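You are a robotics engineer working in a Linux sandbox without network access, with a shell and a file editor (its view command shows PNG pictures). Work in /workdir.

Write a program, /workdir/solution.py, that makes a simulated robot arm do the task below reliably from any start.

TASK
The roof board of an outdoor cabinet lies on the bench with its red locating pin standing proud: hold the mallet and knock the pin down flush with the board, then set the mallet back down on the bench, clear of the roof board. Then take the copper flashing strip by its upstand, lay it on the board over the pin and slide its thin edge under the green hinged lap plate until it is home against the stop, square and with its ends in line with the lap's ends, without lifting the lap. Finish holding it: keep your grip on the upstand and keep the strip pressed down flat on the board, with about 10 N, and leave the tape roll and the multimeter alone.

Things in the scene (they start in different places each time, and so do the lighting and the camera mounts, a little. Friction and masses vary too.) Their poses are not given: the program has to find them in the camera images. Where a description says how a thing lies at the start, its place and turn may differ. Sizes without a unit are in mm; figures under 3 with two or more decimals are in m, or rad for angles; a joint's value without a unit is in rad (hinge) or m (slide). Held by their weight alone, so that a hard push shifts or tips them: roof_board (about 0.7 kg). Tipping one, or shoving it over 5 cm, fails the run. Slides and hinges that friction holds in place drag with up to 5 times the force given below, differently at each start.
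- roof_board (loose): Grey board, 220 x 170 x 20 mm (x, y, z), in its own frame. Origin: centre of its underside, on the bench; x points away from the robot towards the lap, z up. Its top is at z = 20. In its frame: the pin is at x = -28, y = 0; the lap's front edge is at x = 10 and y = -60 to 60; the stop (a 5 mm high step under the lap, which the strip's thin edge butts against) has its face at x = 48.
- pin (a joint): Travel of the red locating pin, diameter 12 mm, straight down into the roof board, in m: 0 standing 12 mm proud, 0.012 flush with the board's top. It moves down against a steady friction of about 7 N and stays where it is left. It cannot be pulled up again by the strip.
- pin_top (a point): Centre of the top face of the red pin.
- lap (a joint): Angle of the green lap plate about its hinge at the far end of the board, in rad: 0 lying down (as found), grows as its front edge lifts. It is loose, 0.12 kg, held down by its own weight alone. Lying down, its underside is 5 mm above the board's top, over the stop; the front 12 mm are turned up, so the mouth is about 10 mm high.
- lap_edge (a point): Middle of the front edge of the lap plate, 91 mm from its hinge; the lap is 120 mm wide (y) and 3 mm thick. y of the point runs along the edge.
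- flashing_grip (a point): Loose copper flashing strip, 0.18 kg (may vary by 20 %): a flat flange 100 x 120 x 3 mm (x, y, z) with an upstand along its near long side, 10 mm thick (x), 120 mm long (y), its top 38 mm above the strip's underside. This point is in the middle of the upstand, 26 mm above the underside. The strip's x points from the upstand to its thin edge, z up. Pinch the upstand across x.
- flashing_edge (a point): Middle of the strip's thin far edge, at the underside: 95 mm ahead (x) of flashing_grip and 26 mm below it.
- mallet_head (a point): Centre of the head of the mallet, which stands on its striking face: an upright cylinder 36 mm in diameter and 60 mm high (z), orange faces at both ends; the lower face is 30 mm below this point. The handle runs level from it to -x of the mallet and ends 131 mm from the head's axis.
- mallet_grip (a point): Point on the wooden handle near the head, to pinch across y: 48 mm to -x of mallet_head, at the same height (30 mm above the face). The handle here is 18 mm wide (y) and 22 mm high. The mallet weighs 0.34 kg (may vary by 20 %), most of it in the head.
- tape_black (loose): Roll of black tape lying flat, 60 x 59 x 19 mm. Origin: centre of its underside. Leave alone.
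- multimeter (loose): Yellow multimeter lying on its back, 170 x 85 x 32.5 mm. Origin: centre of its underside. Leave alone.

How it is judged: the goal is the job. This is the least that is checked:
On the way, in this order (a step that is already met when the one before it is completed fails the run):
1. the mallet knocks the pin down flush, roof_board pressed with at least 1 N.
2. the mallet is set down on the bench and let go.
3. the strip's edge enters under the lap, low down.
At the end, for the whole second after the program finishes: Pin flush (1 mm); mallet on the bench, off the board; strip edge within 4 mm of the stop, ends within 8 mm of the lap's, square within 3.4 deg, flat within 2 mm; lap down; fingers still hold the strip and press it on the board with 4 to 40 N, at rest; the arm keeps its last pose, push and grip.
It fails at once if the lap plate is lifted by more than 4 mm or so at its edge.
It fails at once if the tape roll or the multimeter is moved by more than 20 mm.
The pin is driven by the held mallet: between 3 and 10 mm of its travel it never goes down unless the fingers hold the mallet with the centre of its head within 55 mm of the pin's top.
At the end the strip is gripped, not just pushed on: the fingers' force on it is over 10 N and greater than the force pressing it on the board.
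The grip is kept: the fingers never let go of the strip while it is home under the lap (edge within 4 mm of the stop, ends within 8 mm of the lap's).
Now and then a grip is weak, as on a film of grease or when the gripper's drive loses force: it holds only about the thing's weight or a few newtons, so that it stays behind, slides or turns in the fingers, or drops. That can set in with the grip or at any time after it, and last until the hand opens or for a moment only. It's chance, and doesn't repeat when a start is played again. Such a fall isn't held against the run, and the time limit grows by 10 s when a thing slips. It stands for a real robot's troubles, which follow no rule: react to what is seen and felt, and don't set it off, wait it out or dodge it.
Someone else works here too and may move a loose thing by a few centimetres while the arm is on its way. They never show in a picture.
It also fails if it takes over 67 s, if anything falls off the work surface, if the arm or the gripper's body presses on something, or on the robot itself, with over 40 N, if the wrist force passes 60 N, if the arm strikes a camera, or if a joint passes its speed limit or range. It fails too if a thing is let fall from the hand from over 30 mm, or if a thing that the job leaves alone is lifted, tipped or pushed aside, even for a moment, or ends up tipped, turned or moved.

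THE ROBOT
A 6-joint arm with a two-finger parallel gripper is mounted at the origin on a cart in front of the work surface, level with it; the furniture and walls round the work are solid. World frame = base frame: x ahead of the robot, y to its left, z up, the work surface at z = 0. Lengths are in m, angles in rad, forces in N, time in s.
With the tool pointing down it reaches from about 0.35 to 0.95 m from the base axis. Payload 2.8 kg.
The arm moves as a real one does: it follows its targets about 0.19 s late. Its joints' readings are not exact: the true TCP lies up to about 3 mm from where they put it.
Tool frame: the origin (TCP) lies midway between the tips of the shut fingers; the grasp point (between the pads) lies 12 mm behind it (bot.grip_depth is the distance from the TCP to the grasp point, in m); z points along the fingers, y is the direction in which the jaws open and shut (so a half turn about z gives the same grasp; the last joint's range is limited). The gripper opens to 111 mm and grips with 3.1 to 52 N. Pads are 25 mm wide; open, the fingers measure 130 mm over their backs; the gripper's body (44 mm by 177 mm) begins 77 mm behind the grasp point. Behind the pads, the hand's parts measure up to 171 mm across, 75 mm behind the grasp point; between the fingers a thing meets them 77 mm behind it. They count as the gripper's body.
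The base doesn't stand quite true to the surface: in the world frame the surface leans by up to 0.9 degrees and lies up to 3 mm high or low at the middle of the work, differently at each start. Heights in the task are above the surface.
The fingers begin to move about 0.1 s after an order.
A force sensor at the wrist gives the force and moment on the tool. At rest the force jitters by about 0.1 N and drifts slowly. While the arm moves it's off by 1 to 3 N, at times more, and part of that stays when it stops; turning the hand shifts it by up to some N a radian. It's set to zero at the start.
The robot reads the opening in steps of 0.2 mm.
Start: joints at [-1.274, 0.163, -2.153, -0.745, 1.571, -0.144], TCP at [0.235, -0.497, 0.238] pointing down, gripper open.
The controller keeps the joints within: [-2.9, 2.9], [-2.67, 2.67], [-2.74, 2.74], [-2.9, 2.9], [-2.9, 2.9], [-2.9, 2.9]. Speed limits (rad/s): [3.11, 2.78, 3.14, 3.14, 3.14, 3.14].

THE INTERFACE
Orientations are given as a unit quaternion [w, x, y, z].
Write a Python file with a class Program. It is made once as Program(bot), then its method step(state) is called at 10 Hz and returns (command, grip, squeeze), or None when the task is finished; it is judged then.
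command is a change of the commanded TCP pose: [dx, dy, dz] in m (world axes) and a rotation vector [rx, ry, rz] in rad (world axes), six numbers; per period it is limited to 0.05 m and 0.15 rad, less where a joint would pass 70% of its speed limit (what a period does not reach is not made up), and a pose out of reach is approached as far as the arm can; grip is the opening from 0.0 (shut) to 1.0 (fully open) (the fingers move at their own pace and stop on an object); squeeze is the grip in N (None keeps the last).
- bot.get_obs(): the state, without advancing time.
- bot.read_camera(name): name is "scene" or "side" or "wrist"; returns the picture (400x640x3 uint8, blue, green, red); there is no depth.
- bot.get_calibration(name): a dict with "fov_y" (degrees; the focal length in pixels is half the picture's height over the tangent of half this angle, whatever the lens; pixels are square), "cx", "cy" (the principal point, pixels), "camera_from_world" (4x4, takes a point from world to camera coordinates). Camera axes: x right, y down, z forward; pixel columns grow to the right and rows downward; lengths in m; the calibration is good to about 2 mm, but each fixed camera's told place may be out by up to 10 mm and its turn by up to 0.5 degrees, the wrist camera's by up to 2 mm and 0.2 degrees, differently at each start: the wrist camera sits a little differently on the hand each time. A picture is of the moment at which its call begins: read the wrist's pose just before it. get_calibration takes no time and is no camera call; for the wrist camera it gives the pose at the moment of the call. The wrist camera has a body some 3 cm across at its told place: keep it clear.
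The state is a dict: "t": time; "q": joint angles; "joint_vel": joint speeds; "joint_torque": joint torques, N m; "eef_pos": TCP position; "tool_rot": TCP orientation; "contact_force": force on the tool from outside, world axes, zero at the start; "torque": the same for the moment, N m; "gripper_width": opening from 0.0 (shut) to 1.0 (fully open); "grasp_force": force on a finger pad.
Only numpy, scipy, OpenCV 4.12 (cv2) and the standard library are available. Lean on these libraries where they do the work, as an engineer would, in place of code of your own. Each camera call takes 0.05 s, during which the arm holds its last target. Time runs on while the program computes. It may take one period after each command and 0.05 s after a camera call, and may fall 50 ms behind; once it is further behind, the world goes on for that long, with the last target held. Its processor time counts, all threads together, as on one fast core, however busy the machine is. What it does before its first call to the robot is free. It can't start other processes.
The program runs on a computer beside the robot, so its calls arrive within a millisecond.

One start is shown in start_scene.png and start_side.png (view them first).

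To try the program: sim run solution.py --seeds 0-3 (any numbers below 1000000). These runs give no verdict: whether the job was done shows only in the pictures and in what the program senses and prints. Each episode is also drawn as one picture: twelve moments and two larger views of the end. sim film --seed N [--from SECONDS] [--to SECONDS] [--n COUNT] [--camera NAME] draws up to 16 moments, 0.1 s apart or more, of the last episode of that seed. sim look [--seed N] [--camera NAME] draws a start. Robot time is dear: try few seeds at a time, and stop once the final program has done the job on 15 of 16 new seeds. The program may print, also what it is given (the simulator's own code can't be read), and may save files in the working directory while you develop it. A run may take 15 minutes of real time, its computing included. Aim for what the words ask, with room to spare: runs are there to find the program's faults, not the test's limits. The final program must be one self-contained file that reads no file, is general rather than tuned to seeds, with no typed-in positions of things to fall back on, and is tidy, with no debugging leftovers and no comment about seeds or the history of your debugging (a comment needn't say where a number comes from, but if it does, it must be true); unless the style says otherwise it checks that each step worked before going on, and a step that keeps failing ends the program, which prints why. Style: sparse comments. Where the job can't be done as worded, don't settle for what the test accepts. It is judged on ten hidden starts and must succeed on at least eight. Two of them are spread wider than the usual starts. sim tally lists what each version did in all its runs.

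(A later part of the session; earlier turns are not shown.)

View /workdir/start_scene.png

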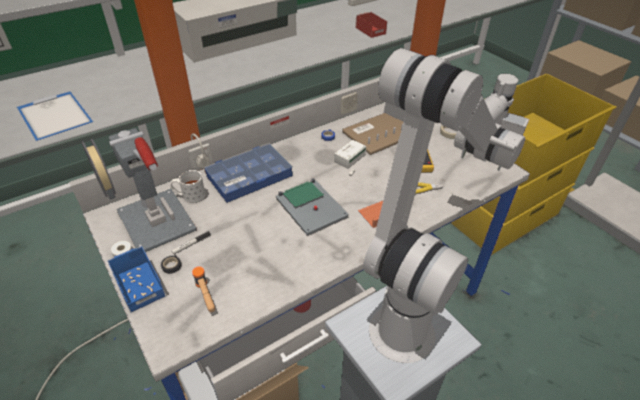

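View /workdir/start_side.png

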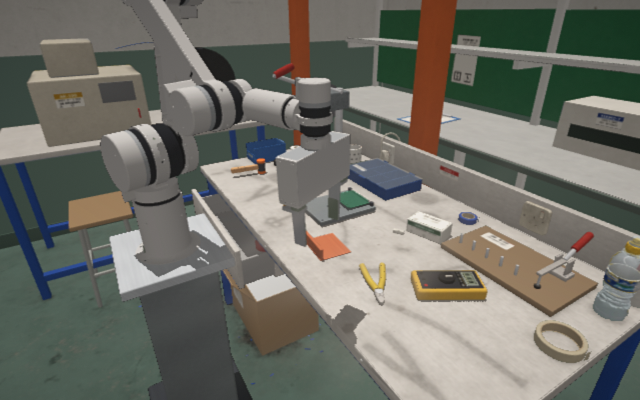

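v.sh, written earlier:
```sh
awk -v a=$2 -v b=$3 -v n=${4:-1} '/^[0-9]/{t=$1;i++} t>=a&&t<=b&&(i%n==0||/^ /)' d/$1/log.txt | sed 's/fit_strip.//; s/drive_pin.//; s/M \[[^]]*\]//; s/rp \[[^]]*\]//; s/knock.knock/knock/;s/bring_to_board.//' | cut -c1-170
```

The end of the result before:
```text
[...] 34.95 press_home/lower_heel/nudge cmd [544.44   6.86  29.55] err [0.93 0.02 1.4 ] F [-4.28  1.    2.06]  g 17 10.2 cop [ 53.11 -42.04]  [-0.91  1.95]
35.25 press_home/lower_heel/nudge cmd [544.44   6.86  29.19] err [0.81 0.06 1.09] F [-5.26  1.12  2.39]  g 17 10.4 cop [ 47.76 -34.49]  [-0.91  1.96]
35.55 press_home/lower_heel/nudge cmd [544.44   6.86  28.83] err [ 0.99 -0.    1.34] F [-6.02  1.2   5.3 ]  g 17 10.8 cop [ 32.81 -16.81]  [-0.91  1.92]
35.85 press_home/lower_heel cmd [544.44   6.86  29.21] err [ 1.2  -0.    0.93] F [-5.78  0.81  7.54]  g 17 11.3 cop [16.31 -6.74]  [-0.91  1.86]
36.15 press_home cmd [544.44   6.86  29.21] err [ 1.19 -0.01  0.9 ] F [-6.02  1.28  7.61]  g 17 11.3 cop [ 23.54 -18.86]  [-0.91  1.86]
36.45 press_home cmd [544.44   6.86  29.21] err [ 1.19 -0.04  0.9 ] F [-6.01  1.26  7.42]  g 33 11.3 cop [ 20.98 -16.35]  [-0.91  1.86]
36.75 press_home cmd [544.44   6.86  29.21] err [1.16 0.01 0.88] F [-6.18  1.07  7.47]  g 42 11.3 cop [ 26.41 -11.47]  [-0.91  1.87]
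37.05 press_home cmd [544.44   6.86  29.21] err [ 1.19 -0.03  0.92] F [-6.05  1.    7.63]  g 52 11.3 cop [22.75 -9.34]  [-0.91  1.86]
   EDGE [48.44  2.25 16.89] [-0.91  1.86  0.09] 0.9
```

```bash
cd /workdir; cat -n solution.py | sed -n 1,400p
```

```bash
cd /workdir; cat -n solution.py | sed -n 400,800p
```

```bash
cd /workdir; cat dev.py inj.py ed.py v.sh show.py; sim tally
```

```text
     1	"""Knock the roof board's pin flush with the mallet, then slide the flashing home under the lap."""
     2	import itertools
     3	from collections import namedtuple
     4	
     5	import cv2
     6	import numpy as np
     7	from numpy.linalg import inv, norm
     8	from scipy.optimize import least_squares
     9	from scipy.spatial.transform import Rotation as Rot
    10	
    11	MM = 1e-3
    12	DEG = np.pi / 180
    13	UP = np.array([0.0, 0.0, 1.0])
    14	
    15	OPENING = 111 * MM
    16	FIRM = 52.0
    17	YIELDING, LIGHT = 26.0, 17.0  # light enough for the board to pry the pressed strip flat between the pads
    18	SENSOR = np.array([0, 0, -200]) * MM  # force sensor in the tool frame
    19	WRIST = np.array([0, 0, -232]) * MM  # wrist centre in the tool frame
    20	WRIST_TURN = 2.7
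    21	INNER_REACH = 0.397  # low over the bench, the elbow's limit keeps the wrist this far from the base axis
    22	
    23	BOARD_HALF = np.array([110, 85]) * MM
    24	BOARD_TOP = 20 * MM
    25	PIN_X, PIN_PROUD = -28 * MM, 12 * MM
    26	LAP_X, STOP_X = 10 * MM, 48 * MM
    27	LAY_X = -4 * MM  # where the strip's edge is laid: past the pin, short of the lap
    28	EDGE = np.array([95, 0, 0]) * MM
    29	LOW, HIGH = 14 * MM, 41 * MM  # carrying heights over the bench and over the board
    30	RAKE = 2.0 * DEG  # the strip slides in nose down, on its springy edge
    31	PRESS = 10.0
    32	
    33	
    34	def pose(p=(0, 0, 0), rot=Rot.identity()):
    35	    T = np.eye(4)
    36	    T[:3, :3], T[:3, 3] = rot.as_matrix(), p
    37	    return T
    38	
    39	
    40	def level(p, yaw=0.0):
    41	    return pose(p, Rot.from_euler("z", yaw))
    42	
    43	
    44	def down(p, yaw):
    45	    return pose(p, Rot.from_euler("xz", [np.pi, yaw]))
    46	
    47	
    48	def pitched(angle):
    49	    return pose(rot=Rot.from_euler("y", angle))
    50	
    51	
    52	def rotation(T):
    53	    return Rot.from_matrix(T[:3, :3])
    54	
    55	
    56	def heading(T):
    57	    return np.arctan2(T[1, 0], T[0, 0])
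    58	
    59	
    60	def tilt(T):
    61	    return np.arccos(min(abs(T[2, 2]), 1.0))
    62	
    63	
    64	def levelled(T):
    65	    return level(T[:3, 3], heading(T))
    66	
    67	
    68	def shifted(T, d):
    69	    return level(d) @ T
    70	
    71	
    72	def apply(T, p):
    73	    return np.asarray(p) @ T[:3, :3].T + T[:3, 3]
    74	
    75	
    76	def turned(T, rotvec, about):
    77	    return level(about) @ pose(rot=Rot.from_rotvec(rotvec)) @ level(-about) @ T
    78	
    79	
    80	def between(A, B):
    81	    """Translation and rotation vector, in world axes, that take A to B."""
    82	    return B[:3, 3] - A[:3, 3], (rotation(B) * rotation(A).inv()).as_rotvec()
    83	
    84	
    85	def near(A, B, distance, angle):
    86	    d, r = between(A, B)
    87	    return norm(d) < distance and norm(r) < angle
    88	
    89	
    90	def spare_reach(tool):
    91	    return norm(apply(tool, WRIST)[:2]) - INNER_REACH
    92	
    93	
    94	def within_reach(tool):
    95	    outward = apply(tool, WRIST) * (1, 1, 0)
    96	    return shifted(tool, outward / norm(outward) * max(-spare_reach(tool), 0))
    97	
    98	
    99	def first_in_reach(options, spare):
   100	    return max(options, key=lambda option: min(spare(option), 2 * MM))
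   101	
   102	
   103	def tool_pose(state):
   104	    return pose(state["eef_pos"], Rot.from_quat(state["tool_rot"], scalar_first=True))
   105	
   106	
   107	def box(x, y, z):
   108	    return np.array(list(itertools.product(x, y, z))) * MM
   109	
   110	
   111	def cylinder(radius, z):
   112	    turn = np.linspace(0, 2 * np.pi, 20, endpoint=False)
   113	    return np.array([(radius * np.cos(a), radius * np.sin(a), h) for a in turn for h in z]) * MM
   114	
   115	
   116	def lap_mask(view):
   117	    return view.colour((55, 60, 15), (93, 255, 255))
   118	
   119	
   120	def copper_mask(view):
   121	    return view.colour((4, 70, 15), (15, 255, 255))
   122	
   123	
   124	def mallet_mask(view):
   125	    """Wood and orange, with the black middle of the head filled in between its two faces."""
   126	    mask = view.colour((6, 55, 15), (19, 255, 255)) | view.colour((20, 55, 15), (29, 125, 255))
   127	    faces = cv2.findContours(view.colour((6, 172, 15), (19, 255, 255)), cv2.RETR_EXTERNAL, cv2.CHAIN_APPROX_SIMPLE)[0]
   128	    reach = 0.06 * view.focal / (view.to_world[2, 3] - 0.06)
   129	    faces = sorted((f for f in faces if len(f) > 7), key=len)[-8:]
   130	    for a, b in itertools.combinations_with_replacement(faces, 2):
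   131	        both = np.vstack([a, b])
   132	        if cv2.minEnclosingCircle(both)[1] < 0.75 * reach:
   133	            cv2.fillConvexPoly(mask, cv2.convexHull(both), 255)
   134	    return mask
   135	
   136	
   137	# Convex parts and outline middle in the thing's frame (origin on its underside), and the TCP in a grasp.
   138	Model = namedtuple("Model", "parts mask middle grasp")
   139	Sighting = namedtuple("Sighting", "model pose score")
   140	
   141	BOARD = Model([box((22, 99.5), (-60, 60), (25, 28)),
   142	               np.vstack([box((10,), (-60, 60), (29.5, 32)), box((22,), (-60, 60), (25, 28))]),
   143	               box((98, 105.5), (-50, 50), (26, 30))],
   144	              lap_mask, np.array([57, 0, 28]) * MM, None)
   145	STRIP = Model([box((-5, 95), (-60, 60), (0, 3)), box((-5, 5), (-60, 60), (0, 37))],
   146	              copper_mask, np.array([42, 0, 6]) * MM, down((0, 0, 12 * MM), np.pi / 2))
   147	# The handle is pinched close to the head: on a longer lever a stiff pin turns it in the pads.
   148	MALLET = Model([cylinder(18, (0, 60)), box((-78, 0), (-8.5, 8.5), (22, 38)), box((-131, -78), (-10, 10), (23, 37))],
   149	               mallet_mask, np.array([-42, 0, 35]) * MM, down((-35 * MM, 0, 16 * MM), 0))
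   150	TOPPLED = Model([(part - (0, 0, 30 * MM))[:, [0, 2, 1]] + (0, 0, 18 * MM) for part in MALLET.parts],
   151	                mallet_mask, np.array([-35, 0, 20]) * MM, down((-37 * MM, 0, 7 * MM), 0))
   152	
   153	# How firmly a fit is held to its guess: pixels per mm of height and per 10 mrad of roll, pitch and yaw.
   154	RESTING, FREE = (0.3, 3, 3, 0.01), (0.05, 0.1, 0.1, 0.01)
   155	PINCHED = {"mallet": (0.05, 5, 0.1, 5), "strip": (0.05, 0.5, 10, 3)}
   156	LAID = (10, 20, 20, 1)
   157	
   158	
   159	def white_balance(image):
   160	    """Channel gains that make the bench grey."""
   161	    px = image[:340:6, ::6].reshape(-1, 3).astype(float)
   162	    px = px[(px.min(1) > 0.5 * px.max(1)) & (px.min(1) < 250)]
   163	    bench = np.median(px[px.sum(1) >= np.median(px.sum(1))], axis=0)
   164	    return bench.min() / bench
   165	
   166	
   167	class View:
   168	    """One wrist picture, in which things are located by fitting their outlines."""
   169	
   170	    def __init__(self, image, calibration, state, gains):
   171	        self.image = cv2.transform(image, np.diag(gains))
   172	        self.hsv = cv2.cvtColor(self.image, cv2.COLOR_BGR2HSV)
   173	        self.focal = image.shape[0] / 2 / np.tan(calibration["fov_y"] * DEG / 2)
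   174	        self.centre = np.array([calibration["cx"], calibration["cy"]])
   175	        self.from_world = np.array(calibration["camera_from_world"])
   176	        self.to_world = inv(self.from_world)
   177	        self.tool = tool_pose(state)
   178	        gap = state["gripper_width"] * OPENING / MM / 2
   179	        hand = [box((-23, 23), (-130, 130), (-125, -95)), box((-23, 23), (-gap - 35, gap + 35), (-100, -84))]
   180	        for s in (-1, 1):
   181	            hand.append(np.vstack([box((-13, 13), (s * gap, s * (gap + 8)), (1,)),
   182	                                   box((-14, 14), (s * gap, s * (gap + 22)), (-92,))]))
   183	        self.hidden = self.draw(hand, self.tool)
   184	
   185	    def colour(self, low, high):
   186	        return cv2.inRange(self.hsv, low, high)
   187	
   188	    def project(self, p):
   189	        q = apply(self.from_world, p)
   190	        return self.centre + self.focal * q[..., :2] / np.maximum(q[..., 2:], 0.01)
   191	
   192	    def on_plane(self, pixel, z):
   193	        ray = self.to_world[:3, :3] @ np.append((pixel - self.centre) / self.focal, 1)
   194	        eye = self.to_world[:3, 3]
   195	        return eye + ray * (z - eye[2]) / ray[2]
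   196	
   197	    def hulls(self, parts, T):
   198	        for part in parts:
   199	            px = self.project(apply(T, part))
   200	            yield px[cv2.convexHull(px.astype(np.float32), returnPoints=False)[:, 0]]
   201	
   202	    def draw(self, parts, T, margin=0):
   203	        mask = np.zeros(np.add(self.hsv.shape[:2], 2 * margin), np.uint8)
   204	        for hull in self.hulls(parts, T):
   205	            cv2.fillConvexPoly(mask, np.round((hull + margin) * 16).astype(np.int32), 255, shift=4)
   206	        return mask
   207	
   208	    def distance(self, parts, T, pixels):
   209	        """Signed distance of a blob's boundary pixels from the model's outline."""
   210	        d = []
   211	        for hull in self.hulls(parts, T):
   212	            edge = np.roll(hull, -1, 0) - hull
   213	            normal = edge[:, ::-1] * (1, -1) / (norm(edge, axis=1)[:, None] + 1e-9)
   214	            d.append((pixels @ normal.T - (normal * hull).sum(1)).max(1))
   215	        return np.min(d, 0) + 0.5
   216	
   217	    @staticmethod
   218	    def outline(blob, hidden):
   219	        pixels = np.vstack(cv2.findContours(blob, cv2.RETR_EXTERNAL, cv2.CHAIN_APPROX_NONE)[0])[:, 0]
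   220	        unsure = cv2.dilate(hidden, np.ones((7, 7)), borderType=cv2.BORDER_CONSTANT, borderValue=255)
   221	        pixels = pixels[unsure[pixels[:, 1], pixels[:, 0]] == 0]
   222	        return pixels[::1 + len(pixels) // 200].astype(float)
   223	
   224	    def fit(self, model, blob, hidden, guess, firmness):
   225	        pixels = self.outline(blob, hidden)
   226	        if len(pixels) < 30:
   227	            return Sighting(model, guess, 0.0)
   228	
   229	        def moved(x):
   230	            T = guess.copy()
   231	            T[:3, :3] = guess[:3, :3] @ cv2.Rodrigues(x[3:] / 100)[0]
   232	            T[:3, 3] += x[:3] * MM
   233	            return T
   234	
   235	        def residual(x, scale):
   236	            d = self.distance(model.parts, moved(x), pixels)
   237	            return np.append(d / np.sqrt(1 + np.abs(d) / scale + (d / scale / 3) ** 2), np.append([0.01, 0.01], firmness) * x)
   238	
   239	        x = np.zeros(6)
   240	        for scale in (6.0, 1.0):
   241	            x = least_squares(residual, x, args=(scale,), max_nfev=10, ftol=3e-3, xtol=1e-3, x_scale=10).x
   242	        T = moved(x)
   243	        shape = self.draw(model.parts, T) & ~hidden
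   244	        filled = cv2.countNonZero(shape & blob) / max(cv2.countNonZero(shape), 1)
   245	        return Sighting(model, T, filled * np.mean(np.exp(-(self.distance(model.parts, T, pixels) / 3) ** 2)))
   246	
   247	    def blobs(self, model, hidden):
   248	        mask = cv2.morphologyEx(model.mask(self), cv2.MORPH_CLOSE, np.ones((3, 3)))
   249	        return cv2.connectedComponentsWithStats(mask & ~hidden)
   250	
   251	    def track(self, model, guess, firmness=RESTING, behind=None):
   252	        hidden = self.hidden if behind is None else self.hidden | behind
   253	        count, labels, _, _ = self.blobs(model, hidden)
   254	        hits = np.bincount(labels[self.draw(model.parts, guess) > 0], minlength=count)
   255	        hits[0] = 0
   256	        keep = hits > max(40, 0.03 * hits.max())
   257	        if not keep.any():
   258	            return Sighting(model, guess, 0.0)
   259	        return self.fit(model, (keep * 255).astype(np.uint8)[labels], hidden, guess, firmness)
   260	
   261	    def search(self, model, z, firmness=RESTING):
   262	        _, labels, stats, centres = self.blobs(model, self.hidden)
   263	        yaws = np.arange(-80, 81, 20) if model is BOARD else np.arange(-180, 180, 20)
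   264	        starts = []
   265	        for i in np.flatnonzero(stats[1:, cv2.CC_STAT_AREA] > 300) + 1:
   266	            middle = self.on_plane(centres[i], z + model.middle[2])
   267	            guesses = [level(middle, yaw * DEG) @ level(-model.middle) for yaw in yaws]
   268	            size = cv2.countNonZero(self.draw(model.parts, guesses[0], margin=200))
   269	            if not 0.5 * size < stats[i, cv2.CC_STAT_AREA] < 2.5 * size:
   270	                continue
   271	            blob = (labels == i).astype(np.uint8) * 255
   272	            pixels = self.outline(blob, self.hidden)
   273	            if len(pixels) >= 30:
   274	                starts += [(np.abs(self.distance(model.parts, T, pixels)).mean() / np.sqrt(size), blob, T)
   275	                           for T in guesses]
   276	        best = Sighting(model, None, 0.0)
   277	        for _, blob, T in sorted(starts, key=lambda start: start[0])[:5]:
   278	            best = max(best, self.fit(model, blob, self.hidden, T, firmness), key=lambda s: s.score)
   279	            if best.score > 0.9:
   280	                break
   281	        return best
   282	
   283	    def sightings(self, models, last):
   284	        """Candidate fits of a thing, the likeliest first."""
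   285	        if last is not None:
   286	            yield self.track(last.model, levelled(last.pose))
   287	        for model in models:
   288	            yield self.search(model, 0.0)
   289	        if last is not None and last.model is not BOARD:
   290	            for model in models:
   291	                yield self.search(model, BOARD_TOP)
   292	            yield self.track(last.model, last.pose, FREE)
   293	            for model in models:
   294	                yield self.search(model, BOARD_TOP, FREE)
   295	
   296	    def pin_height(self, board):
   297	        """How proud the pin stands, from the length of its outline seen at a slant."""
   298	        foot = board @ level((PIN_X, 0, BOARD_TOP))
   299	        red = self.colour((0, 110, 15), (5, 255, 255)) | self.colour((170, 110, 15), (180, 255, 255))
   300	        red &= self.draw([cylinder(11, (0, 14))], foot)
   301	        if cv2.countNonZero(red) < 120:
   302	            return 0.0  # right down, it is hidden by the dark ring round it
   303	        pixels = self.outline(red, np.zeros_like(red))
   304	
   305	        def residual(x):
   306	            return self.distance([cylinder(x[2], (0, x[3]))], shifted(foot, (x[0] * MM, x[1] * MM, 0)), pixels)
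   307	
   308	        return abs(least_squares(residual, [0, 0, 6, 3], loss="soft_l1", max_nfev=25).x[3]) * MM
   309	
   310	
   311	class Failure(Exception):
   312	    """The job cannot go on."""
   313	
   314	
   315	class Setback(Exception):
   316	    """A step went wrong, and can be tried again with a fresh grip."""
   317	
   318	
   319	class Program:
   320	    POSTURES = {"board": [BOARD], "mallet": [MALLET, TOPPLED], "strip": [STRIP]}
   321	
   322	    def __init__(self, bot):
   323	        self.bot = bot
   324	        self.state = bot.get_obs()
   325	        self.target = tool_pose(self.state)
   326	        self.grip, self.squeeze = 0.0, FIRM
   327	        self.gains = None
   328	        self.seen = {}
   329	        self.holding = None  # name of the thing in the hand
   330	        self.in_hand = None  # its pose in the tool frame
   331	        self.zero = (np.zeros(3), np.zeros(3))
   332	        self.board_lost = False
   333	        self.flush_z = self.deck_z = None  # the board's top, as felt with the mallet and with the strip
   334	        self.pin_proud = PIN_PROUD
   335	        self.script = self.job()
   336	
   337	    def step(self, state):
   338	        self.state = state
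   339	        try:
   340	            return next(self.script, None)
   341	        except Failure as why:
   342	            print(f"Giving up: {why}")
   343	            return None
   344	
   345	    # Motion and force
   346	
   347	    @property
   348	    def tool(self):
   349	        return tool_pose(self.state)
   350	
   351	    @property
   352	    def force(self):
   353	        return np.array(self.state["contact_force"]) - self.zero[0]
   354	
   355	    def tare(self):
   356	        self.zero = np.array(self.state["contact_force"]), np.array(self.state["torque"])
   357	
   358	    def tick(self, T):
   359	        command = np.concatenate(between(self.target, T))
   360	        self.target = T
   361	        yield command, self.grip, self.squeeze
   362	
   363	    def wait(self, periods):
   364	        for _ in range(periods):
   365	            yield from self.tick(self.target)
   366	
   367	    def path(self, goal, speed=0.4):
   368	        start = self.target
   369	        d, r = between(start, goal)
   370	        periods = max(norm(d) * 15.7 / speed, norm(r) * 13, np.sqrt(norm(d) / 0.002), np.sqrt(norm(r) * 50), 1)
   371	        periods = int(np.ceil(periods))
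   372	        for u in (1 - np.cos(np.pi * np.arange(1, periods + 1) / periods)) / 2:
   373	            yield within_reach(pose(start[:3, 3] + u * d, Rot.from_rotvec(u * r) * rotation(start)))
   374	
   375	    def resistance(self, goal):
   376	        way = goal[:3, 3] - self.state["eef_pos"]
   377	        return -np.dot(self.state["contact_force"], way) / max(norm(way), 2 * MM)
   378	
   379	    def settle(self):
   380	        for _ in range(8):
   381	            if np.abs(self.state["joint_vel"]).max() < 0.03:
   382	                break
   383	            yield from self.wait(1)
   384	        # What the controller cut from a command is never made up.
   385	        if not near(self.tool, self.target, 5 * MM, 1.5 * DEG):
   386	            self.target = self.tool
   387	
   388	    def move(self, goal, speed=0.4, settle=True, guard=18.0):
   389	        """Move in a straight line; back off and return False on running into something."""
   390	        for T in itertools.chain(self.path(goal, speed), [within_reach(goal)] * 3 * settle):
   391	            yield from self.tick(T)
   392	            if self.resistance(goal) > guard:
   393	                push = np.array(self.state["contact_force"])
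   394	                yield from self.tick(shifted(self.tool, push / norm(push) * 4 * MM))
   395	                yield from self.wait(4)
   396	                return False
   397	        if settle:
   398	            yield from self.settle()
   399	        return True
   400
```

```text
   400	
   401	    def touch_down(self, travel, threshold=1.8, step=0.5 * MM):
   402	        self.tare()
   403	        for _ in range(int(travel / step)):
   404	            yield from self.tick(shifted(self.target, -UP * step))
   405	            if self.force[2] > threshold:
   406	                return True
   407	        return False
   408	
   409	    def rise(self, z):
   410	        if self.target[2, 3] < z - 5 * MM:
   411	            yield from self.move(shifted(self.target, UP * (z - self.target[2, 3])), settle=False)
   412	
   413	    # Seeing
   414	
   415	    def look(self):
   416	        state, calibration = self.bot.get_obs(), self.bot.get_calibration("wrist")
   417	        image = self.bot.read_camera("wrist")
   418	        if self.gains is None:
   419	            self.gains = white_balance(image)
   420	        return View(image, calibration, state, self.gains)
   421	
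   422	    def spot(self, name, view):
   423	        best = Sighting(None, None, 0.0)
   424	        for seen in view.sightings(self.POSTURES[name], self.seen.get(name)):
   425	            if seen.score > best.score + 0.03 and self.plausible(seen):
   426	                best = seen
   427	            if best.score > 0.9:
   428	                break
   429	        if best.score > 0.6:
   430	            self.seen[name] = best
   431	        return best.score > 0.6
   432	
   433	    def plausible(self, seen):
   434	        if seen.model is BOARD or "board" not in self.seen:
   435	            return abs(seen.pose[2, 3]) < 15 * MM
   436	        return -12 * MM < self.drop_height(seen.model, seen.pose)[0] < 16 * MM and tilt(seen.pose) < 40 * DEG
   437	
   438	    @property
   439	    def board(self):
   440	        return levelled(self.seen["board"].pose)
   441	
   442	    def survey(self, names):
   443	        self.grip = 0.0
   444	        yield from self.rise(0.12)
   445	        for bearing in (0.0, 0.45, -0.45):
   446	            vantage = level((0, 0, 0), bearing) @ down((0.45, 0, 0.38), 0) @ pitched(0.15)
   447	            yield from self.move(vantage)
   448	            view = self.look()
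   449	            names = [name for name in names if not self.spot(name, view)]
   450	            if not names:
   451	                return
   452	        raise Failure(f"cannot find the {' or the '.join(names)}")
   453	
   454	    def clearance(self, model, T):
   455	        """Horizontal gap between a thing and the board."""
   456	        points = apply(inv(self.board) @ T, np.vstack(model.parts))[:, :2]
   457	        return norm(np.maximum(np.abs(points) - BOARD_HALF, 0), axis=1).min()
   458	
   459	    # Holding
   460	
   461	    def grasp_pose(self, name):
   462	        model, T, _ = self.seen[name]
   463	        places = [T if tilt(T) > 4 * DEG else levelled(T)]
   464	        leans = [0, 4, -4, 8, -8]
   465	        if model is STRIP:
   466	            places.append(self.board @ level((STOP_X - 5 * MM, 0, BOARD_TOP)) @ level(-EDGE))
   467	            leans += [14, -14, 20, -20, 26, -26]
   468	        grasp = model.grasp
   469	        tool = places[0] @ grasp
   470	        turn = np.arctan2(tool[1, 3], tool[0, 3]) - 0.2 - heading(tool)
   471	        if abs((turn + np.pi) % (2 * np.pi) - np.pi) > WRIST_TURN:
   472	            grasp = grasp @ level((0, 0, 0), np.pi)
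   473	        pads = apply(grasp, (0, 0, -self.bot.grip_depth))
   474	        grasps = [turned(grasp, grasp[:3, 1] * lean * DEG, pads) for lean in leans]
   475	        return places[0] @ first_in_reach(grasps, lambda g: min(spare_reach(place @ g) for place in places))
   476	
   477	    def close(self, squeeze):
   478	        self.grip, self.squeeze = 0.0, squeeze
   479	        for _ in range(10):
   480	            yield from self.wait(1)
   481	            if self.state["grasp_force"] > 0.8 * squeeze:
   482	                break
   483	        yield from self.wait(1)
   484	
   485	    def pick(self, name):
   486	        for _ in range(5):
   487	            self.grip = 0.45
   488	            grasp = self.grasp_pose(name)
   489	            hover = shifted(grasp, UP * 0.075)
   490	            yield from self.rise(hover[2, 3])
   491	            yield from self.move(hover)
   492	            if not self.spot(name, self.look()):
   493	                yield from self.survey([name])
   494	                continue
   495	            if not near(self.grasp_pose(name), grasp, 12 * MM, 10 * DEG):
   496	                continue
   497	            if not (yield from self.move(self.grasp_pose(name), guard=10.0)):
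   498	                continue
   499	            if not self.spot(name, self.look()) or not near(self.grasp_pose(name), self.tool, 7 * MM, 6 * DEG):
   500	                continue
   501	            if not near(self.grasp_pose(name), self.tool, 2 * MM, 2 * DEG):
   502	                yield from self.move(self.grasp_pose(name), guard=10.0)
   503	            break
   504	        else:
   505	            raise Failure(f"cannot get the fingers round the {name}")
   506	        yield from self.close(FIRM)
   507	        held = inv(self.tool) @ self.seen[name].pose
   508	        across = held[:3, 0 if name == "strip" else 1]
   509	        squared = np.cross(across, (0, np.sign(across[1]), 0))  # the pads square the thing up
   510	        self.holding, self.in_hand = name, turned(held, squared, np.array([0, 0, -self.bot.grip_depth]))
   511	        self.check_grip(self.look(), 8 * MM, 8 * DEG, update=True)
   512	        yield from self.move(shifted(self.target, UP * LOW))
   513	        self.check_grip(self.look(), 7 * MM, 6 * DEG, update=True)  # it may settle a little as it takes its weight
   514	
   515	    def feel_grip(self):
   516	        if self.state["gripper_width"] * OPENING < 5 * MM or self.state["grasp_force"] < 0.45 * self.squeeze:
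   517	            raise Setback(f"the grip on the {self.holding} gave way")
   518	
   519	    def check_grip(self, view, distance=3 * MM, angle=4 * DEG, update=False):
   520	        """Pose of the held thing in a view; raises if it has shifted in the fingers."""
   521	        self.feel_grip()
   522	        model = self.seen[self.holding].model
   523	        expected = view.tool @ self.in_hand
   524	        seen = view.track(model, expected, PINCHED[self.holding], lap_mask(view) if model is STRIP else None)
   525	        if seen.score < 0.6 or not near(seen.pose, expected, distance, angle):
   526	            raise Setback(f"the {self.holding} slipped in the fingers")
   527	        self.seen[self.holding] = seen
   528	        if update:
   529	            self.in_hand = inv(view.tool) @ seen.pose
   530	        return seen.pose
   531	
   532	    def carry(self, goal):
   533	        """Bring the held thing over its goal, never higher than it has to be."""
   534	        model = self.seen[self.holding].model
   535	
   536	        def lifted(tool):
   537	            T = tool @ self.in_hand
   538	            height = np.interp(self.clearance(model, T), (0.04, 0.08), (HIGH, LOW))
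   539	            return shifted(tool, UP * (self.board[2, 3] + height - T[2, 3]))
   540	
   541	        first = lifted(self.target)
   542	        steps = list(self.path(first)) if first[2, 3] > self.target[2, 3] + 8 * MM else []
   543	        steps += [lifted(T) for T in self.path(goal @ inv(self.in_hand), speed=0.35)]
   544	        for i, T in enumerate(steps + steps[-1:] * 2):
   545	            yield from self.tick(T)
   546	            self.feel_grip()
   547	            if i > 4 and self.resistance(T) > 15:
   548	                yield from self.tick(self.tool)
   549	                raise Setback(f"the {self.holding} ran into something")
   550	            if i % 3 == 2:
   551	                self.check_grip(self.look())
   552	        yield from self.settle()
   553	
   554	    def bring_to_board(self, place):
   555	        """Carry the held thing over place(), which depends on where the board is, and return that pose."""
   556	        for _ in range(4):
   557	            goal = place()
   558	            yield from self.carry(goal)
   559	            view = self.look()
   560	            held = self.check_grip(view, update=True)
   561	            view.hidden |= view.draw(self.seen[self.holding].model.parts, held)
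   562	            if not self.spot("board", view):
   563	                self.board_lost = True
   564	                raise Setback("the board is not where it was")
   565	            if near(place(), goal, 8 * MM, 5 * DEG):
   566	                return place()
   567	        raise Setback("the board keeps moving")
   568	
   569	    def drop_height(self, model, T):
   570	        """The gap under a thing, and the point of it that would land first."""
   571	        points = apply(T, np.vstack(model.parts))
   572	        if model is STRIP:
   573	            points = np.vstack([(points + other) / 2 for other in points])
   574	        local = apply(inv(self.board), points)
   575	        gaps = local[:, 2] - BOARD_TOP * np.all(np.abs(local[:, :2]) < BOARD_HALF, axis=1)
   576	        return gaps.min(), points[gaps.argmin()]
   577	
   578	    def lower_slipped(self):
   579	        """Lower a thing that may have turned in the fingers until it lands, and right it."""
   580	        view, model = self.look(), self.seen[self.holding].model
   581	        pads = apply(view.tool, (0, 0, -self.bot.grip_depth))
   582	        guesses = (turned(view.tool @ self.in_hand, view.tool[:3, 1] * a * DEG, pads) for a in (0, -18, 18, -40, 40))
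   583	        seen = max((view.track(model, T, PINCHED[self.holding]) for T in guesses), key=lambda s: s.score)
   584	        if seen.score < 0.6:
   585	            yield from self.touch_down(self.target[2, 3] - model.grasp[2, 3] - self.board[2, 3], 2.5, 0.8 * MM)
   586	            return
   587	        self.in_hand = inv(view.tool) @ seen.pose
   588	        gap, _ = self.drop_height(model, seen.pose)
   589	        if gap > 5 * MM:
   590	            yield from self.move(shifted(view.tool, -UP * (gap - 4 * MM)), speed=0.06, guard=6.0)
   591	        if gap > 2 * MM:
   592	            yield from self.touch_down(5 * MM)
   593	        T = self.tool @ self.in_hand
   594	        if tilt(T) > 18 * DEG:
   595	            axis = np.cross(T[:3, 2], UP) / np.sin(tilt(T))
   596	            angle = min(tilt(T) - 10 * DEG, 30 * DEG)
   597	            yield from self.move(turned(self.tool, axis * angle, self.drop_height(model, T)[1]))
   598	        self.seen[self.holding] = seen._replace(pose=self.tool @ self.in_hand)
   599	
   600	    def release(self):
   601	        self.grip = 0.45
   602	        yield from self.wait(4)
   603	        self.holding = None
   604	
   605	    # The pin
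   606	
   607	    def knock(self):
   608	        model = self.seen["mallet"].model
   609	        spot = np.array([-8 * MM if model is MALLET else 0, 0, 0])  # the part of the head that strikes
   610	        side = np.sign(apply(inv(self.board), self.tool[:3, 3])[1]) or 1
   611	
   612	        def striking_pose():
   613	            poses = [self.board @ level((PIN_X, 0, BOARD_TOP), -side * yaw * DEG) @ pitched(-0.5 * DEG) @ level(-spot)
   614	                     for yaw in (0, 40, 65, 90)]
   615	            return first_in_reach(poses, lambda T: spare_reach(T @ inv(self.in_hand)))
   616	
   617	        aim = yield from self.bring_to_board(striking_pose)
   618	
   619	        def face_at(z):
   620	            return shifted(aim, UP * (z - apply(aim, spot)[2])) @ inv(self.in_hand)
   621	
   622	        def face_height():
   623	            return apply(self.tool @ self.in_hand, spot)[2]
   624	
   625	        def follow_mallet():
   626	            view = self.look()
   627	            T = self.check_grip(view, 5 * MM, 7 * DEG)
   628	            if not near(T, view.tool @ self.in_hand, 1.2 * MM, 1.2 * DEG):
   629	                self.in_hand = inv(view.tool) @ T
   630	            if tilt(aim @ inv(self.in_hand)) > 15 * DEG:
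   631	                raise Setback("the mallet has turned in the fingers")
   632	
   633	        if self.flush_z is None:
   634	            yield from self.move(face_at(self.board[2, 3] + BOARD_TOP + PIN_PROUD + 2 * MM))
   635	            if not (yield from self.touch_down(10 * MM)):
   636	                raise Setback("the mallet did not meet the pin")
   637	            self.flush_z = face_height() - PIN_PROUD
   638	        else:
   639	            yield from self.move(face_at(self.flush_z + self.pin_proud + 4 * MM))
   640	            self.tare()
   641	
   642	        sag, drag = 1 * MM, 7.0
   643	        for _ in range(8):
   644	            for T in self.path(face_at(self.flush_z + self.pin_proud + 10 * MM)):
   645	                yield from self.tick(T)
   646	                self.feel_grip()
   647	            depth = self.flush_z + max(self.pin_proud - 4 * MM, 1.2 * MM) - sag
   648	            for _ in range(6):
   649	                yield from self.tick(face_at(depth))
   650	                self.feel_grip()
   651	                drag = max(drag, self.force[2])
   652	                if norm(self.force) > 48:
   653	                    break
   654	            sag = np.clip(self.tool[2, 3] - self.target[2, 3], 0, 3.5 * MM)
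   655	            follow_mallet()
   656	            self.pin_proud = np.clip(face_height() - self.flush_z, 0.5 * MM, self.pin_proud)
   657	            if self.pin_proud < 2.5 * MM:
   658	                break
   659	        else:
   660	            raise Setback("the pin is not going down")
   661	
   662	        # The last blow follows through slowly, so that the face does not slam into the board.
   663	        for i in range(25):
   664	            proud = face_height() - self.flush_z
   665	            if self.force[2] > 45 or proud < -2 * MM or (proud < 0.7 * MM and self.force[2] > drag + 5):
   666	                break
   667	            yield from self.tick(shifted(self.target, -UP * (0.45 if drag < 22 else 0.3) * MM))
   668	            self.feel_grip()
   669	            if i % 4 == 3:
   670	                follow_mallet()
   671	
   672	    def inspect_pin(self):
   673	        yield from self.carry(self.board @ level((PIN_X, -0.06, 0)))
   674	        return self.look().pin_height(self.board)
   675	
   676	    def put_mallet_back(self, place):
   677	        model = self.seen["mallet"].model
   678	        outward = (place[:3, 3] - self.board[:3, 3]) * (1, 1, 0)
   679	        while self.clearance(model, place) < 25 * MM:
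   680	            place = shifted(place, outward / norm(outward) * 5 * MM)
   681	        yield from self.carry(place)
   682	        self.check_grip(self.look(), update=True)
   683	        yield from self.move(shifted(place, UP * 2 * MM) @ inv(self.in_hand), guard=8.0)
   684	        yield from self.touch_down(7 * MM)
   685	        yield from self.tick(self.tool)
   686	        yield from self.release()
   687	
   688	    def drive_pin(self):
   689	        place = None
   690	        for _ in range(5):
   691	            try:
   692	                yield from self.pick("mallet")
   693	                if place is None:
   694	                    place = shifted(levelled(self.seen["mallet"].pose), -UP * LOW)
   695	                rounds = 0
   696	                while self.pin_proud > 0:
   697	                    rounds += 1
   698	                    if rounds > 3:
   699	                        raise Failure("the pin will not go flush")
   700	                    yield from self.knock()
   701	                    height = yield from self.inspect_pin()
   702	                    if height < 1 * MM:
   703	                        self.pin_proud = 0.0
   704	                    else:
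   705	                        self.flush_z = max(self.flush_z - min(height, 1.5 * MM), self.board[2, 3] + BOARD_TOP - 3 * MM)
   706	                        self.pin_proud = height
   707	                yield from self.put_mallet_back(place)
   708	            except Setback as why:
   709	                yield from self.recover(why)
   710	            if self.pin_proud == 0:
   711	                if not self.spot("mallet", self.look()):
   712	                    yield from self.survey(["mallet"])
   713	                if self.clearance(*self.seen["mallet"][:2]) > 8 * MM:
   714	                    return
   715	        raise Failure("could not get the pin flush and the mallet back on the bench")
   716	
   717	    # The flashing
   718	
   719	    def strip_pose(self, x, rake=RAKE):
   720	        """The strip with its edge at x on the board, more nose down where the arm's inner reach demands it."""
   721	        poses = [self.board @ level((x, 0, BOARD_TOP)) @ pitched(rake + more) @ level(-EDGE)
   722	                 for more in np.arange(0, 14, 0.1) * DEG]
   723	        return first_in_reach(poses, lambda T: spare_reach(T @ inv(self.in_hand)))
   724	
   725	    def centre_of_pressure(self):
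   726	        strip, force = self.tool @ self.in_hand, self.force
   727	        moment = self.state["torque"] - self.zero[1] + np.cross(apply(self.tool, SENSOR) - strip[:3, 3], force)
   728	        x, y, _ = moment @ strip[:3, :3] / max(force[2], 2.0)
   729	        return np.clip((-y, x, 0), (-5 * MM, -0.06, 0), (0.095, 0.06, 0))
   730	
   731	    def nudge(self, shift=(0, 0, 0), turn=(0, 0, 0), about=EDGE):
   732	        """One period's move of the laid strip, in the board's axes."""
   733	        axes = self.board[:3, :3]
   734	        pivot = apply(self.target @ self.in_hand, about)
   735	        yield from self.tick(shifted(turned(self.target, axes @ turn, pivot), axes @ shift))
   736	        self.feel_grip()
   737	        if self.tool[2, 3] < self.deck_z + 7 * MM:
   738	            raise Setback("the fingers slid down the upstand")
   739	
   740	    def edge_pose(self):
   741	        return inv(self.board) @ self.tool @ self.in_hand @ level(EDGE)
   742	
   743	    def sight_edge(self):
   744	        """Pose of the laid strip's thin edge in the board's frame, both taken from one picture."""
   745	        view = self.look()
   746	        lap = cv2.dilate(lap_mask(view), np.ones((7, 7)))
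   747	        strip = view.track(STRIP, view.tool @ self.in_hand, LAID, lap)
   748	        board = view.track(BOARD, self.board, LAID)
   749	        if min(strip.score, board.score) < 0.55:
   750	            raise Setback("cannot see the strip and the lap")
   751	        self.seen.update(strip=strip, board=board)
   752	        self.in_hand = inv(view.tool) @ strip.pose
   753	        return inv(self.board) @ strip.pose @ level(EDGE)
   754	
   755	    def lay_strip(self):
   756	        place = yield from self.bring_to_board(lambda: self.strip_pose(LAY_X))
   757	        self.squeeze = YIELDING
   758	        yield from self.move(shifted(place, UP * 2 * MM) @ inv(self.in_hand))
   759	        self.check_grip(self.look())
   760	        if not (yield from self.touch_down(11 * MM)):
   761	            raise Setback("the strip did not meet the board")
   762	        self.deck_z = apply(self.tool @ self.in_hand, EDGE)[2]
   763	        if abs(self.deck_z - self.board[2, 3] - BOARD_TOP) > 4.5 * MM:
   764	            raise Setback("the strip landed on something else")
   765	        # Roll until the edge bears along its length and not on one corner.
   766	        yield from self.wait(2)
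   767	        for _ in range(20):
   768	            centre = self.centre_of_pressure()
   769	            if self.force[2] < 3:
   770	                yield from self.nudge(shift=-UP * 0.15 * MM)
   771	            elif abs(centre[1]) > 0.033:
   772	                yield from self.nudge(turn=(np.sign(centre[1]) * 0.1 * DEG, 0, 0), about=centre)
   773	            else:
   774	                break
   775	
   776	    def advance(self, distance):
   777	        """One period of sliding the edge forward, steering it on to the lap's centre line."""
   778	        edge = self.edge_pose()
   779	        aimed = inv(self.board) @ self.target @ self.in_hand @ level(EDGE)
   780	        rake = tilt(self.strip_pose(aimed[0, 3] + distance)) + aimed[2, 0]
   781	        sideways = np.clip(-0.3 * edge[1, 3], -1.2 * MM, 1.2 * MM) * (abs(edge[1, 3]) > 0.5 * MM)
   782	        yield from self.nudge((distance, sideways, 0.2 * MM * (self.force[2] > 12)),
   783	                              (0, np.clip(rake, -0.8 * DEG, 0.8 * DEG), -0.4 * heading(aimed)))
   784	        drag = -self.force @ self.board[:3, 0]
   785	        if drag > 22:
   786	            raise Setback("the strip is jammed")
   787	        return drag
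   788	
   789	    def slide_home(self):
   790	        drags = []
   791	        for x, step in ((STOP_X - 18 * MM, 2.5 * MM), (STOP_X - 5.5 * MM, 1.3 * MM)):
   792	            edge = self.sight_edge()
   793	            if abs(edge[1, 3]) > 15 * MM or abs(heading(edge)) > 8 * DEG:
   794	                raise Setback("the strip is not lined up with the lap")
   795	            for _ in range(25):
   796	                if self.edge_pose()[0, 3] > x:
   797	                    break
   798	                drags.append((yield from self.advance(step)))
   799	        sliding = np.median(drags[-6:]) if drags else 2.0
   800	        for _ in range(30):
```

```text

import pickle, os, sys
np.set_printoptions(precision=2,suppress=True,linewidth=200)
Base=Program
def stack(g):
    n=[]
    while g is not None and hasattr(g,'gi_code'):
        n.append(g.gi_code.co_name); g=g.gi_yieldfrom
    return '/'.join(x for x in n[1:] if x not in('tick','wait'))
class Program(Base):
    def __init__(s,bot):
        super().__init__(bot)
        s.tag='d/r%04d'%int(abs(bot.get_calibration('scene')['camera_from_world'][0][3])*1e6%10000);print(s.tag)
        os.makedirs(s.tag,exist_ok=True)
        for f in os.listdir(s.tag): os.remove(s.tag+'/'+f)
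        s.log=open(s.tag+'/log.txt','w',buffering=1);s.extra=0;s.raw=open(s.tag+'/raw.bin','wb');s.pics=[]
    def L(s,*a): print(*a,file=s.log)
    def look(s):
        st,c=s.bot.get_obs(),s.bot.get_calibration('wrist');im=s.bot.read_camera('wrist')
        if s.gains is None: s.gains=white_balance(im)
        s.pics.append(1);pickle.dump((im,c,st,s.gains),open('%s/%05.2f.pk'%(s.tag,st['t']),'wb'))
        return View(im,c,st,s.gains)
    def P(s,T): return '%s %s'%(T[:3,3]*1e3,rotation(T).as_euler('xyz',True))
    def spot(s,name,view):
        r=super().spot(name,view)
        s.L('   SPOT',name,r,*((round(s.seen[name].score,2),s.P(s.seen[name].pose),'TOPPLED' if s.seen[name].model is TOPPLED else '') if r else ()));return r
    def check_grip(s,view,*a,**k):
        m=s.seen[s.holding].model;e=view.tool@s.in_hand
        try: r=super().check_grip(view,*a,**k)
        except Setback:
            q=view.track(m,e,FREE);s.L('   LOST',round(q.score,2),s.P(inv(e)@q.pose));raise
        s.L('   HELD',round(s.seen[s.holding].score,2),s.P(inv(e)@r),'world',s.P(r));return r
    def sight_edge(s):
        e=super().sight_edge();s.L('   EDGE',s.P(e),round(s.seen['board'].score,2));s.edge=e;return e
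    def inspect_pin(s):
        h=yield from super().inspect_pin();print('pin seen %.2f at %.1f'%(h*1e3,s.state['t']));return h
    def knock(s):
        yield from super().knock();print('knocked t %.1f flush-vision %.1f force %.1f proud %.2f'%(s.state['t'],(s.flush_z-s.board[2,3]-.02)*1e3,s.force[2],((s.tool@s.in_hand)[2,3]-s.flush_z)*1e3))
    def step(s,st):
        r=None if s.extra else super().step(st)
        s.state=st
        pickle.dump((st,s.target,stack(s.script),s.force),s.raw);s.raw.flush()
        s.L('%.2f'%st['t'],stack(s.script),'cmd',s.target[:3,3]*1e3,'err',(st['eef_pos']-s.target[:3,3])*1e3,'F',s.force,'M',st['torque']-s.zero[1],'g %.0f %.1f'%(st['grasp_force'],st['gripper_width']*111),
            *(('proud %.2f'%(s.pin_proud*1e3),) if 'knock' in stack(s.script) else ()),*(('cop',s.centre_of_pressure()[:2]*1e3,'rp',rotation(s.target@s.in_hand).as_euler('xyz',True)[:2],rotation(s.tool@s.in_hand).as_euler('xyz',True)[:2]) if s.holding=='strip' and 'carry' not in stack(s.script) else ()))
        if r is None:
            s.extra+=1
            if s.extra==1: s.f0=s.force;print('end t %.1f'%st['t'])
            if s.extra<=11: return np.zeros(6),s.grip,None
            if s.holding=='strip':
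                try: e=s.sight_edge();print('edge',s.P(e),'F',s.f0,'->',s.force,'cop',s.centre_of_pressure()[:2]*1e3,'grasp %.0f'%st['grasp_force'])
                except Setback as w: print('AFTER END',w)
        return r

Logged=Program
if 'INJECT' in globals():
  class Program(Logged):
    """INJECT = {tag: [(stack substring, delay, duration, squeeze, fake the pad force)]}"""
    def step(s,st):
        if not hasattr(s,'plan'): s.plan=list(INJECT.get(s.tag[2:],[]));s.t0=None;s.weak=None
        if s.weak and s.weak[4] and st['grasp_force']>.5: st=dict(st,grasp_force=s.squeeze)
        r=super().step(st)
        if r is None: return r
        k=stack(s.script)
        if s.plan and not s.weak and s.t0 is None and s.plan[0][0] in k: s.t0=st['t']+s.plan[0][1]
        if s.t0 is not None and not s.weak and st['t']>=s.t0: s.weak=s.plan.pop(0);print('INJECT %.1f'%st['t'],s.weak)
        if s.weak and (st['t']>s.t0+s.weak[2] or r[1]>.05): s.weak=s.t0=None
        return (r[0],r[1],s.weak[3]) if s.weak else r
INJECT={'r2235':[('pick/close',0,99,3.1,True)],
'r2015':[('bring_to_board/carry',.7,99,3.1,True),('lay_strip/bring_to_board/carry',.9,99,3.1,True)],
'r7347':[('bring_to_board/carry',0,20,20,True),('slide_home',1.0,99,3.1,True)],
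'r8829':[('knock/knock/touch_down',1.6,99,3.1,True),('press_home',0.5,99,3.1,False)]}
import re
s=open('solution.py').read()
def sub(a,b,new):
    global s
    i=s.index(a);j=s.index(b,i);s=s[:i]+new+s[j:]
def rep(a,b):
    global s
    assert s.count(a)==1,a
    s=s.replace(a,b)
awk -v a=$2 -v b=$3 -v n=${4:-1} '/^[0-9]/{t=$1;i++} t>=a&&t<=b&&(i%n==0||/^ /)' d/$1/log.txt | sed 's/fit_strip.//; s/drive_pin.//; s/M \[[^]]*\]//; s/rp \[[^]]*\]//; s/knock.knock/knock/;s/bring_to_board.//' | cut -c1-170
import sys,pickle
from solution import *
def load(f): return View(*pickle.load(open('d/'+f+'.pk','rb')))
if __name__=='__main__':
    I=[]
    for f in sys.argv[1:]:
        v=load(f);im=v.image.copy()
        for m,c in((mallet_mask,(255,0,0)),(lap_mask,(255,0,255))):cv2.drawContours(im,cv2.findContours(m(v),0,1)[0],-1,c,1)
        cv2.drawContours(im,cv2.findContours(v.hidden,0,1)[0],-1,(255,255,0),1)
        cv2.putText(im,f,(5,390),0,.6,(255,255,255));I.append(im)
    while len(I)%3:I.append(I[0]*0)
    cv2.imwrite('m.png',np.vstack([np.hstack(I[i:i+3]) for i in range(0,len(I),3)]))
version 1, probe.py: 1 runs, on seeds 1; peak wrist force 0 N, highest fall 0 mm, largest shift of a thing to be left alone 0 mm
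version 2, probe.py: 2 runs, on seeds 1,6; peak wrist force 1 N, highest fall 0 mm, largest shift of a thing to be left alone 0 mm
version 3, run.py: 2 runs, on seeds 1-2; peak wrist force 32 N, highest fall 0 mm, largest shift of a thing to be left alone 0 mm
version 4, run.py: 2 runs, on seeds 1-2; peak wrist force 46 N, highest fall 2 mm, largest shift of a thing to be left alone 0 mm
version 5, run.py: 2 runs, on seeds 1-2; peak wrist force 20 N, highest fall 0 mm, largest shift of a thing to be left alone 0 mm
version 6, run.py: 2 runs, on seeds 1-2; peak wrist force 23 N, highest fall 0 mm, largest shift of a thing to be left alone 0 mm
version 7, run.py: 2 runs, on seeds 1-2; peak wrist force 68 N, highest fall 0 mm, largest shift of a thing to be left alone 0 mm
version 8, run.py: 2 runs, on seeds 1-2; peak wrist force 28 N, highest fall 0 mm, largest shift of a thing to be left alone 0 mm
version 9, run.py: 2 runs, on seeds 1-2; peak wrist force 21 N, highest fall 0 mm, largest shift of a thing to be left alone 0 mm
version 10, run.py: 6 runs, on seeds 3-8; peak wrist force 36 N, highest fall 0 mm, largest shift of a thing to be left alone 0 mm
version 11, run.py: 4 runs, on seeds 3-5,8; peak wrist force 23 N, highest fall 0 mm, largest shift of a thing to be left alone 0 mm
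The program as it stands hasn't run.
```

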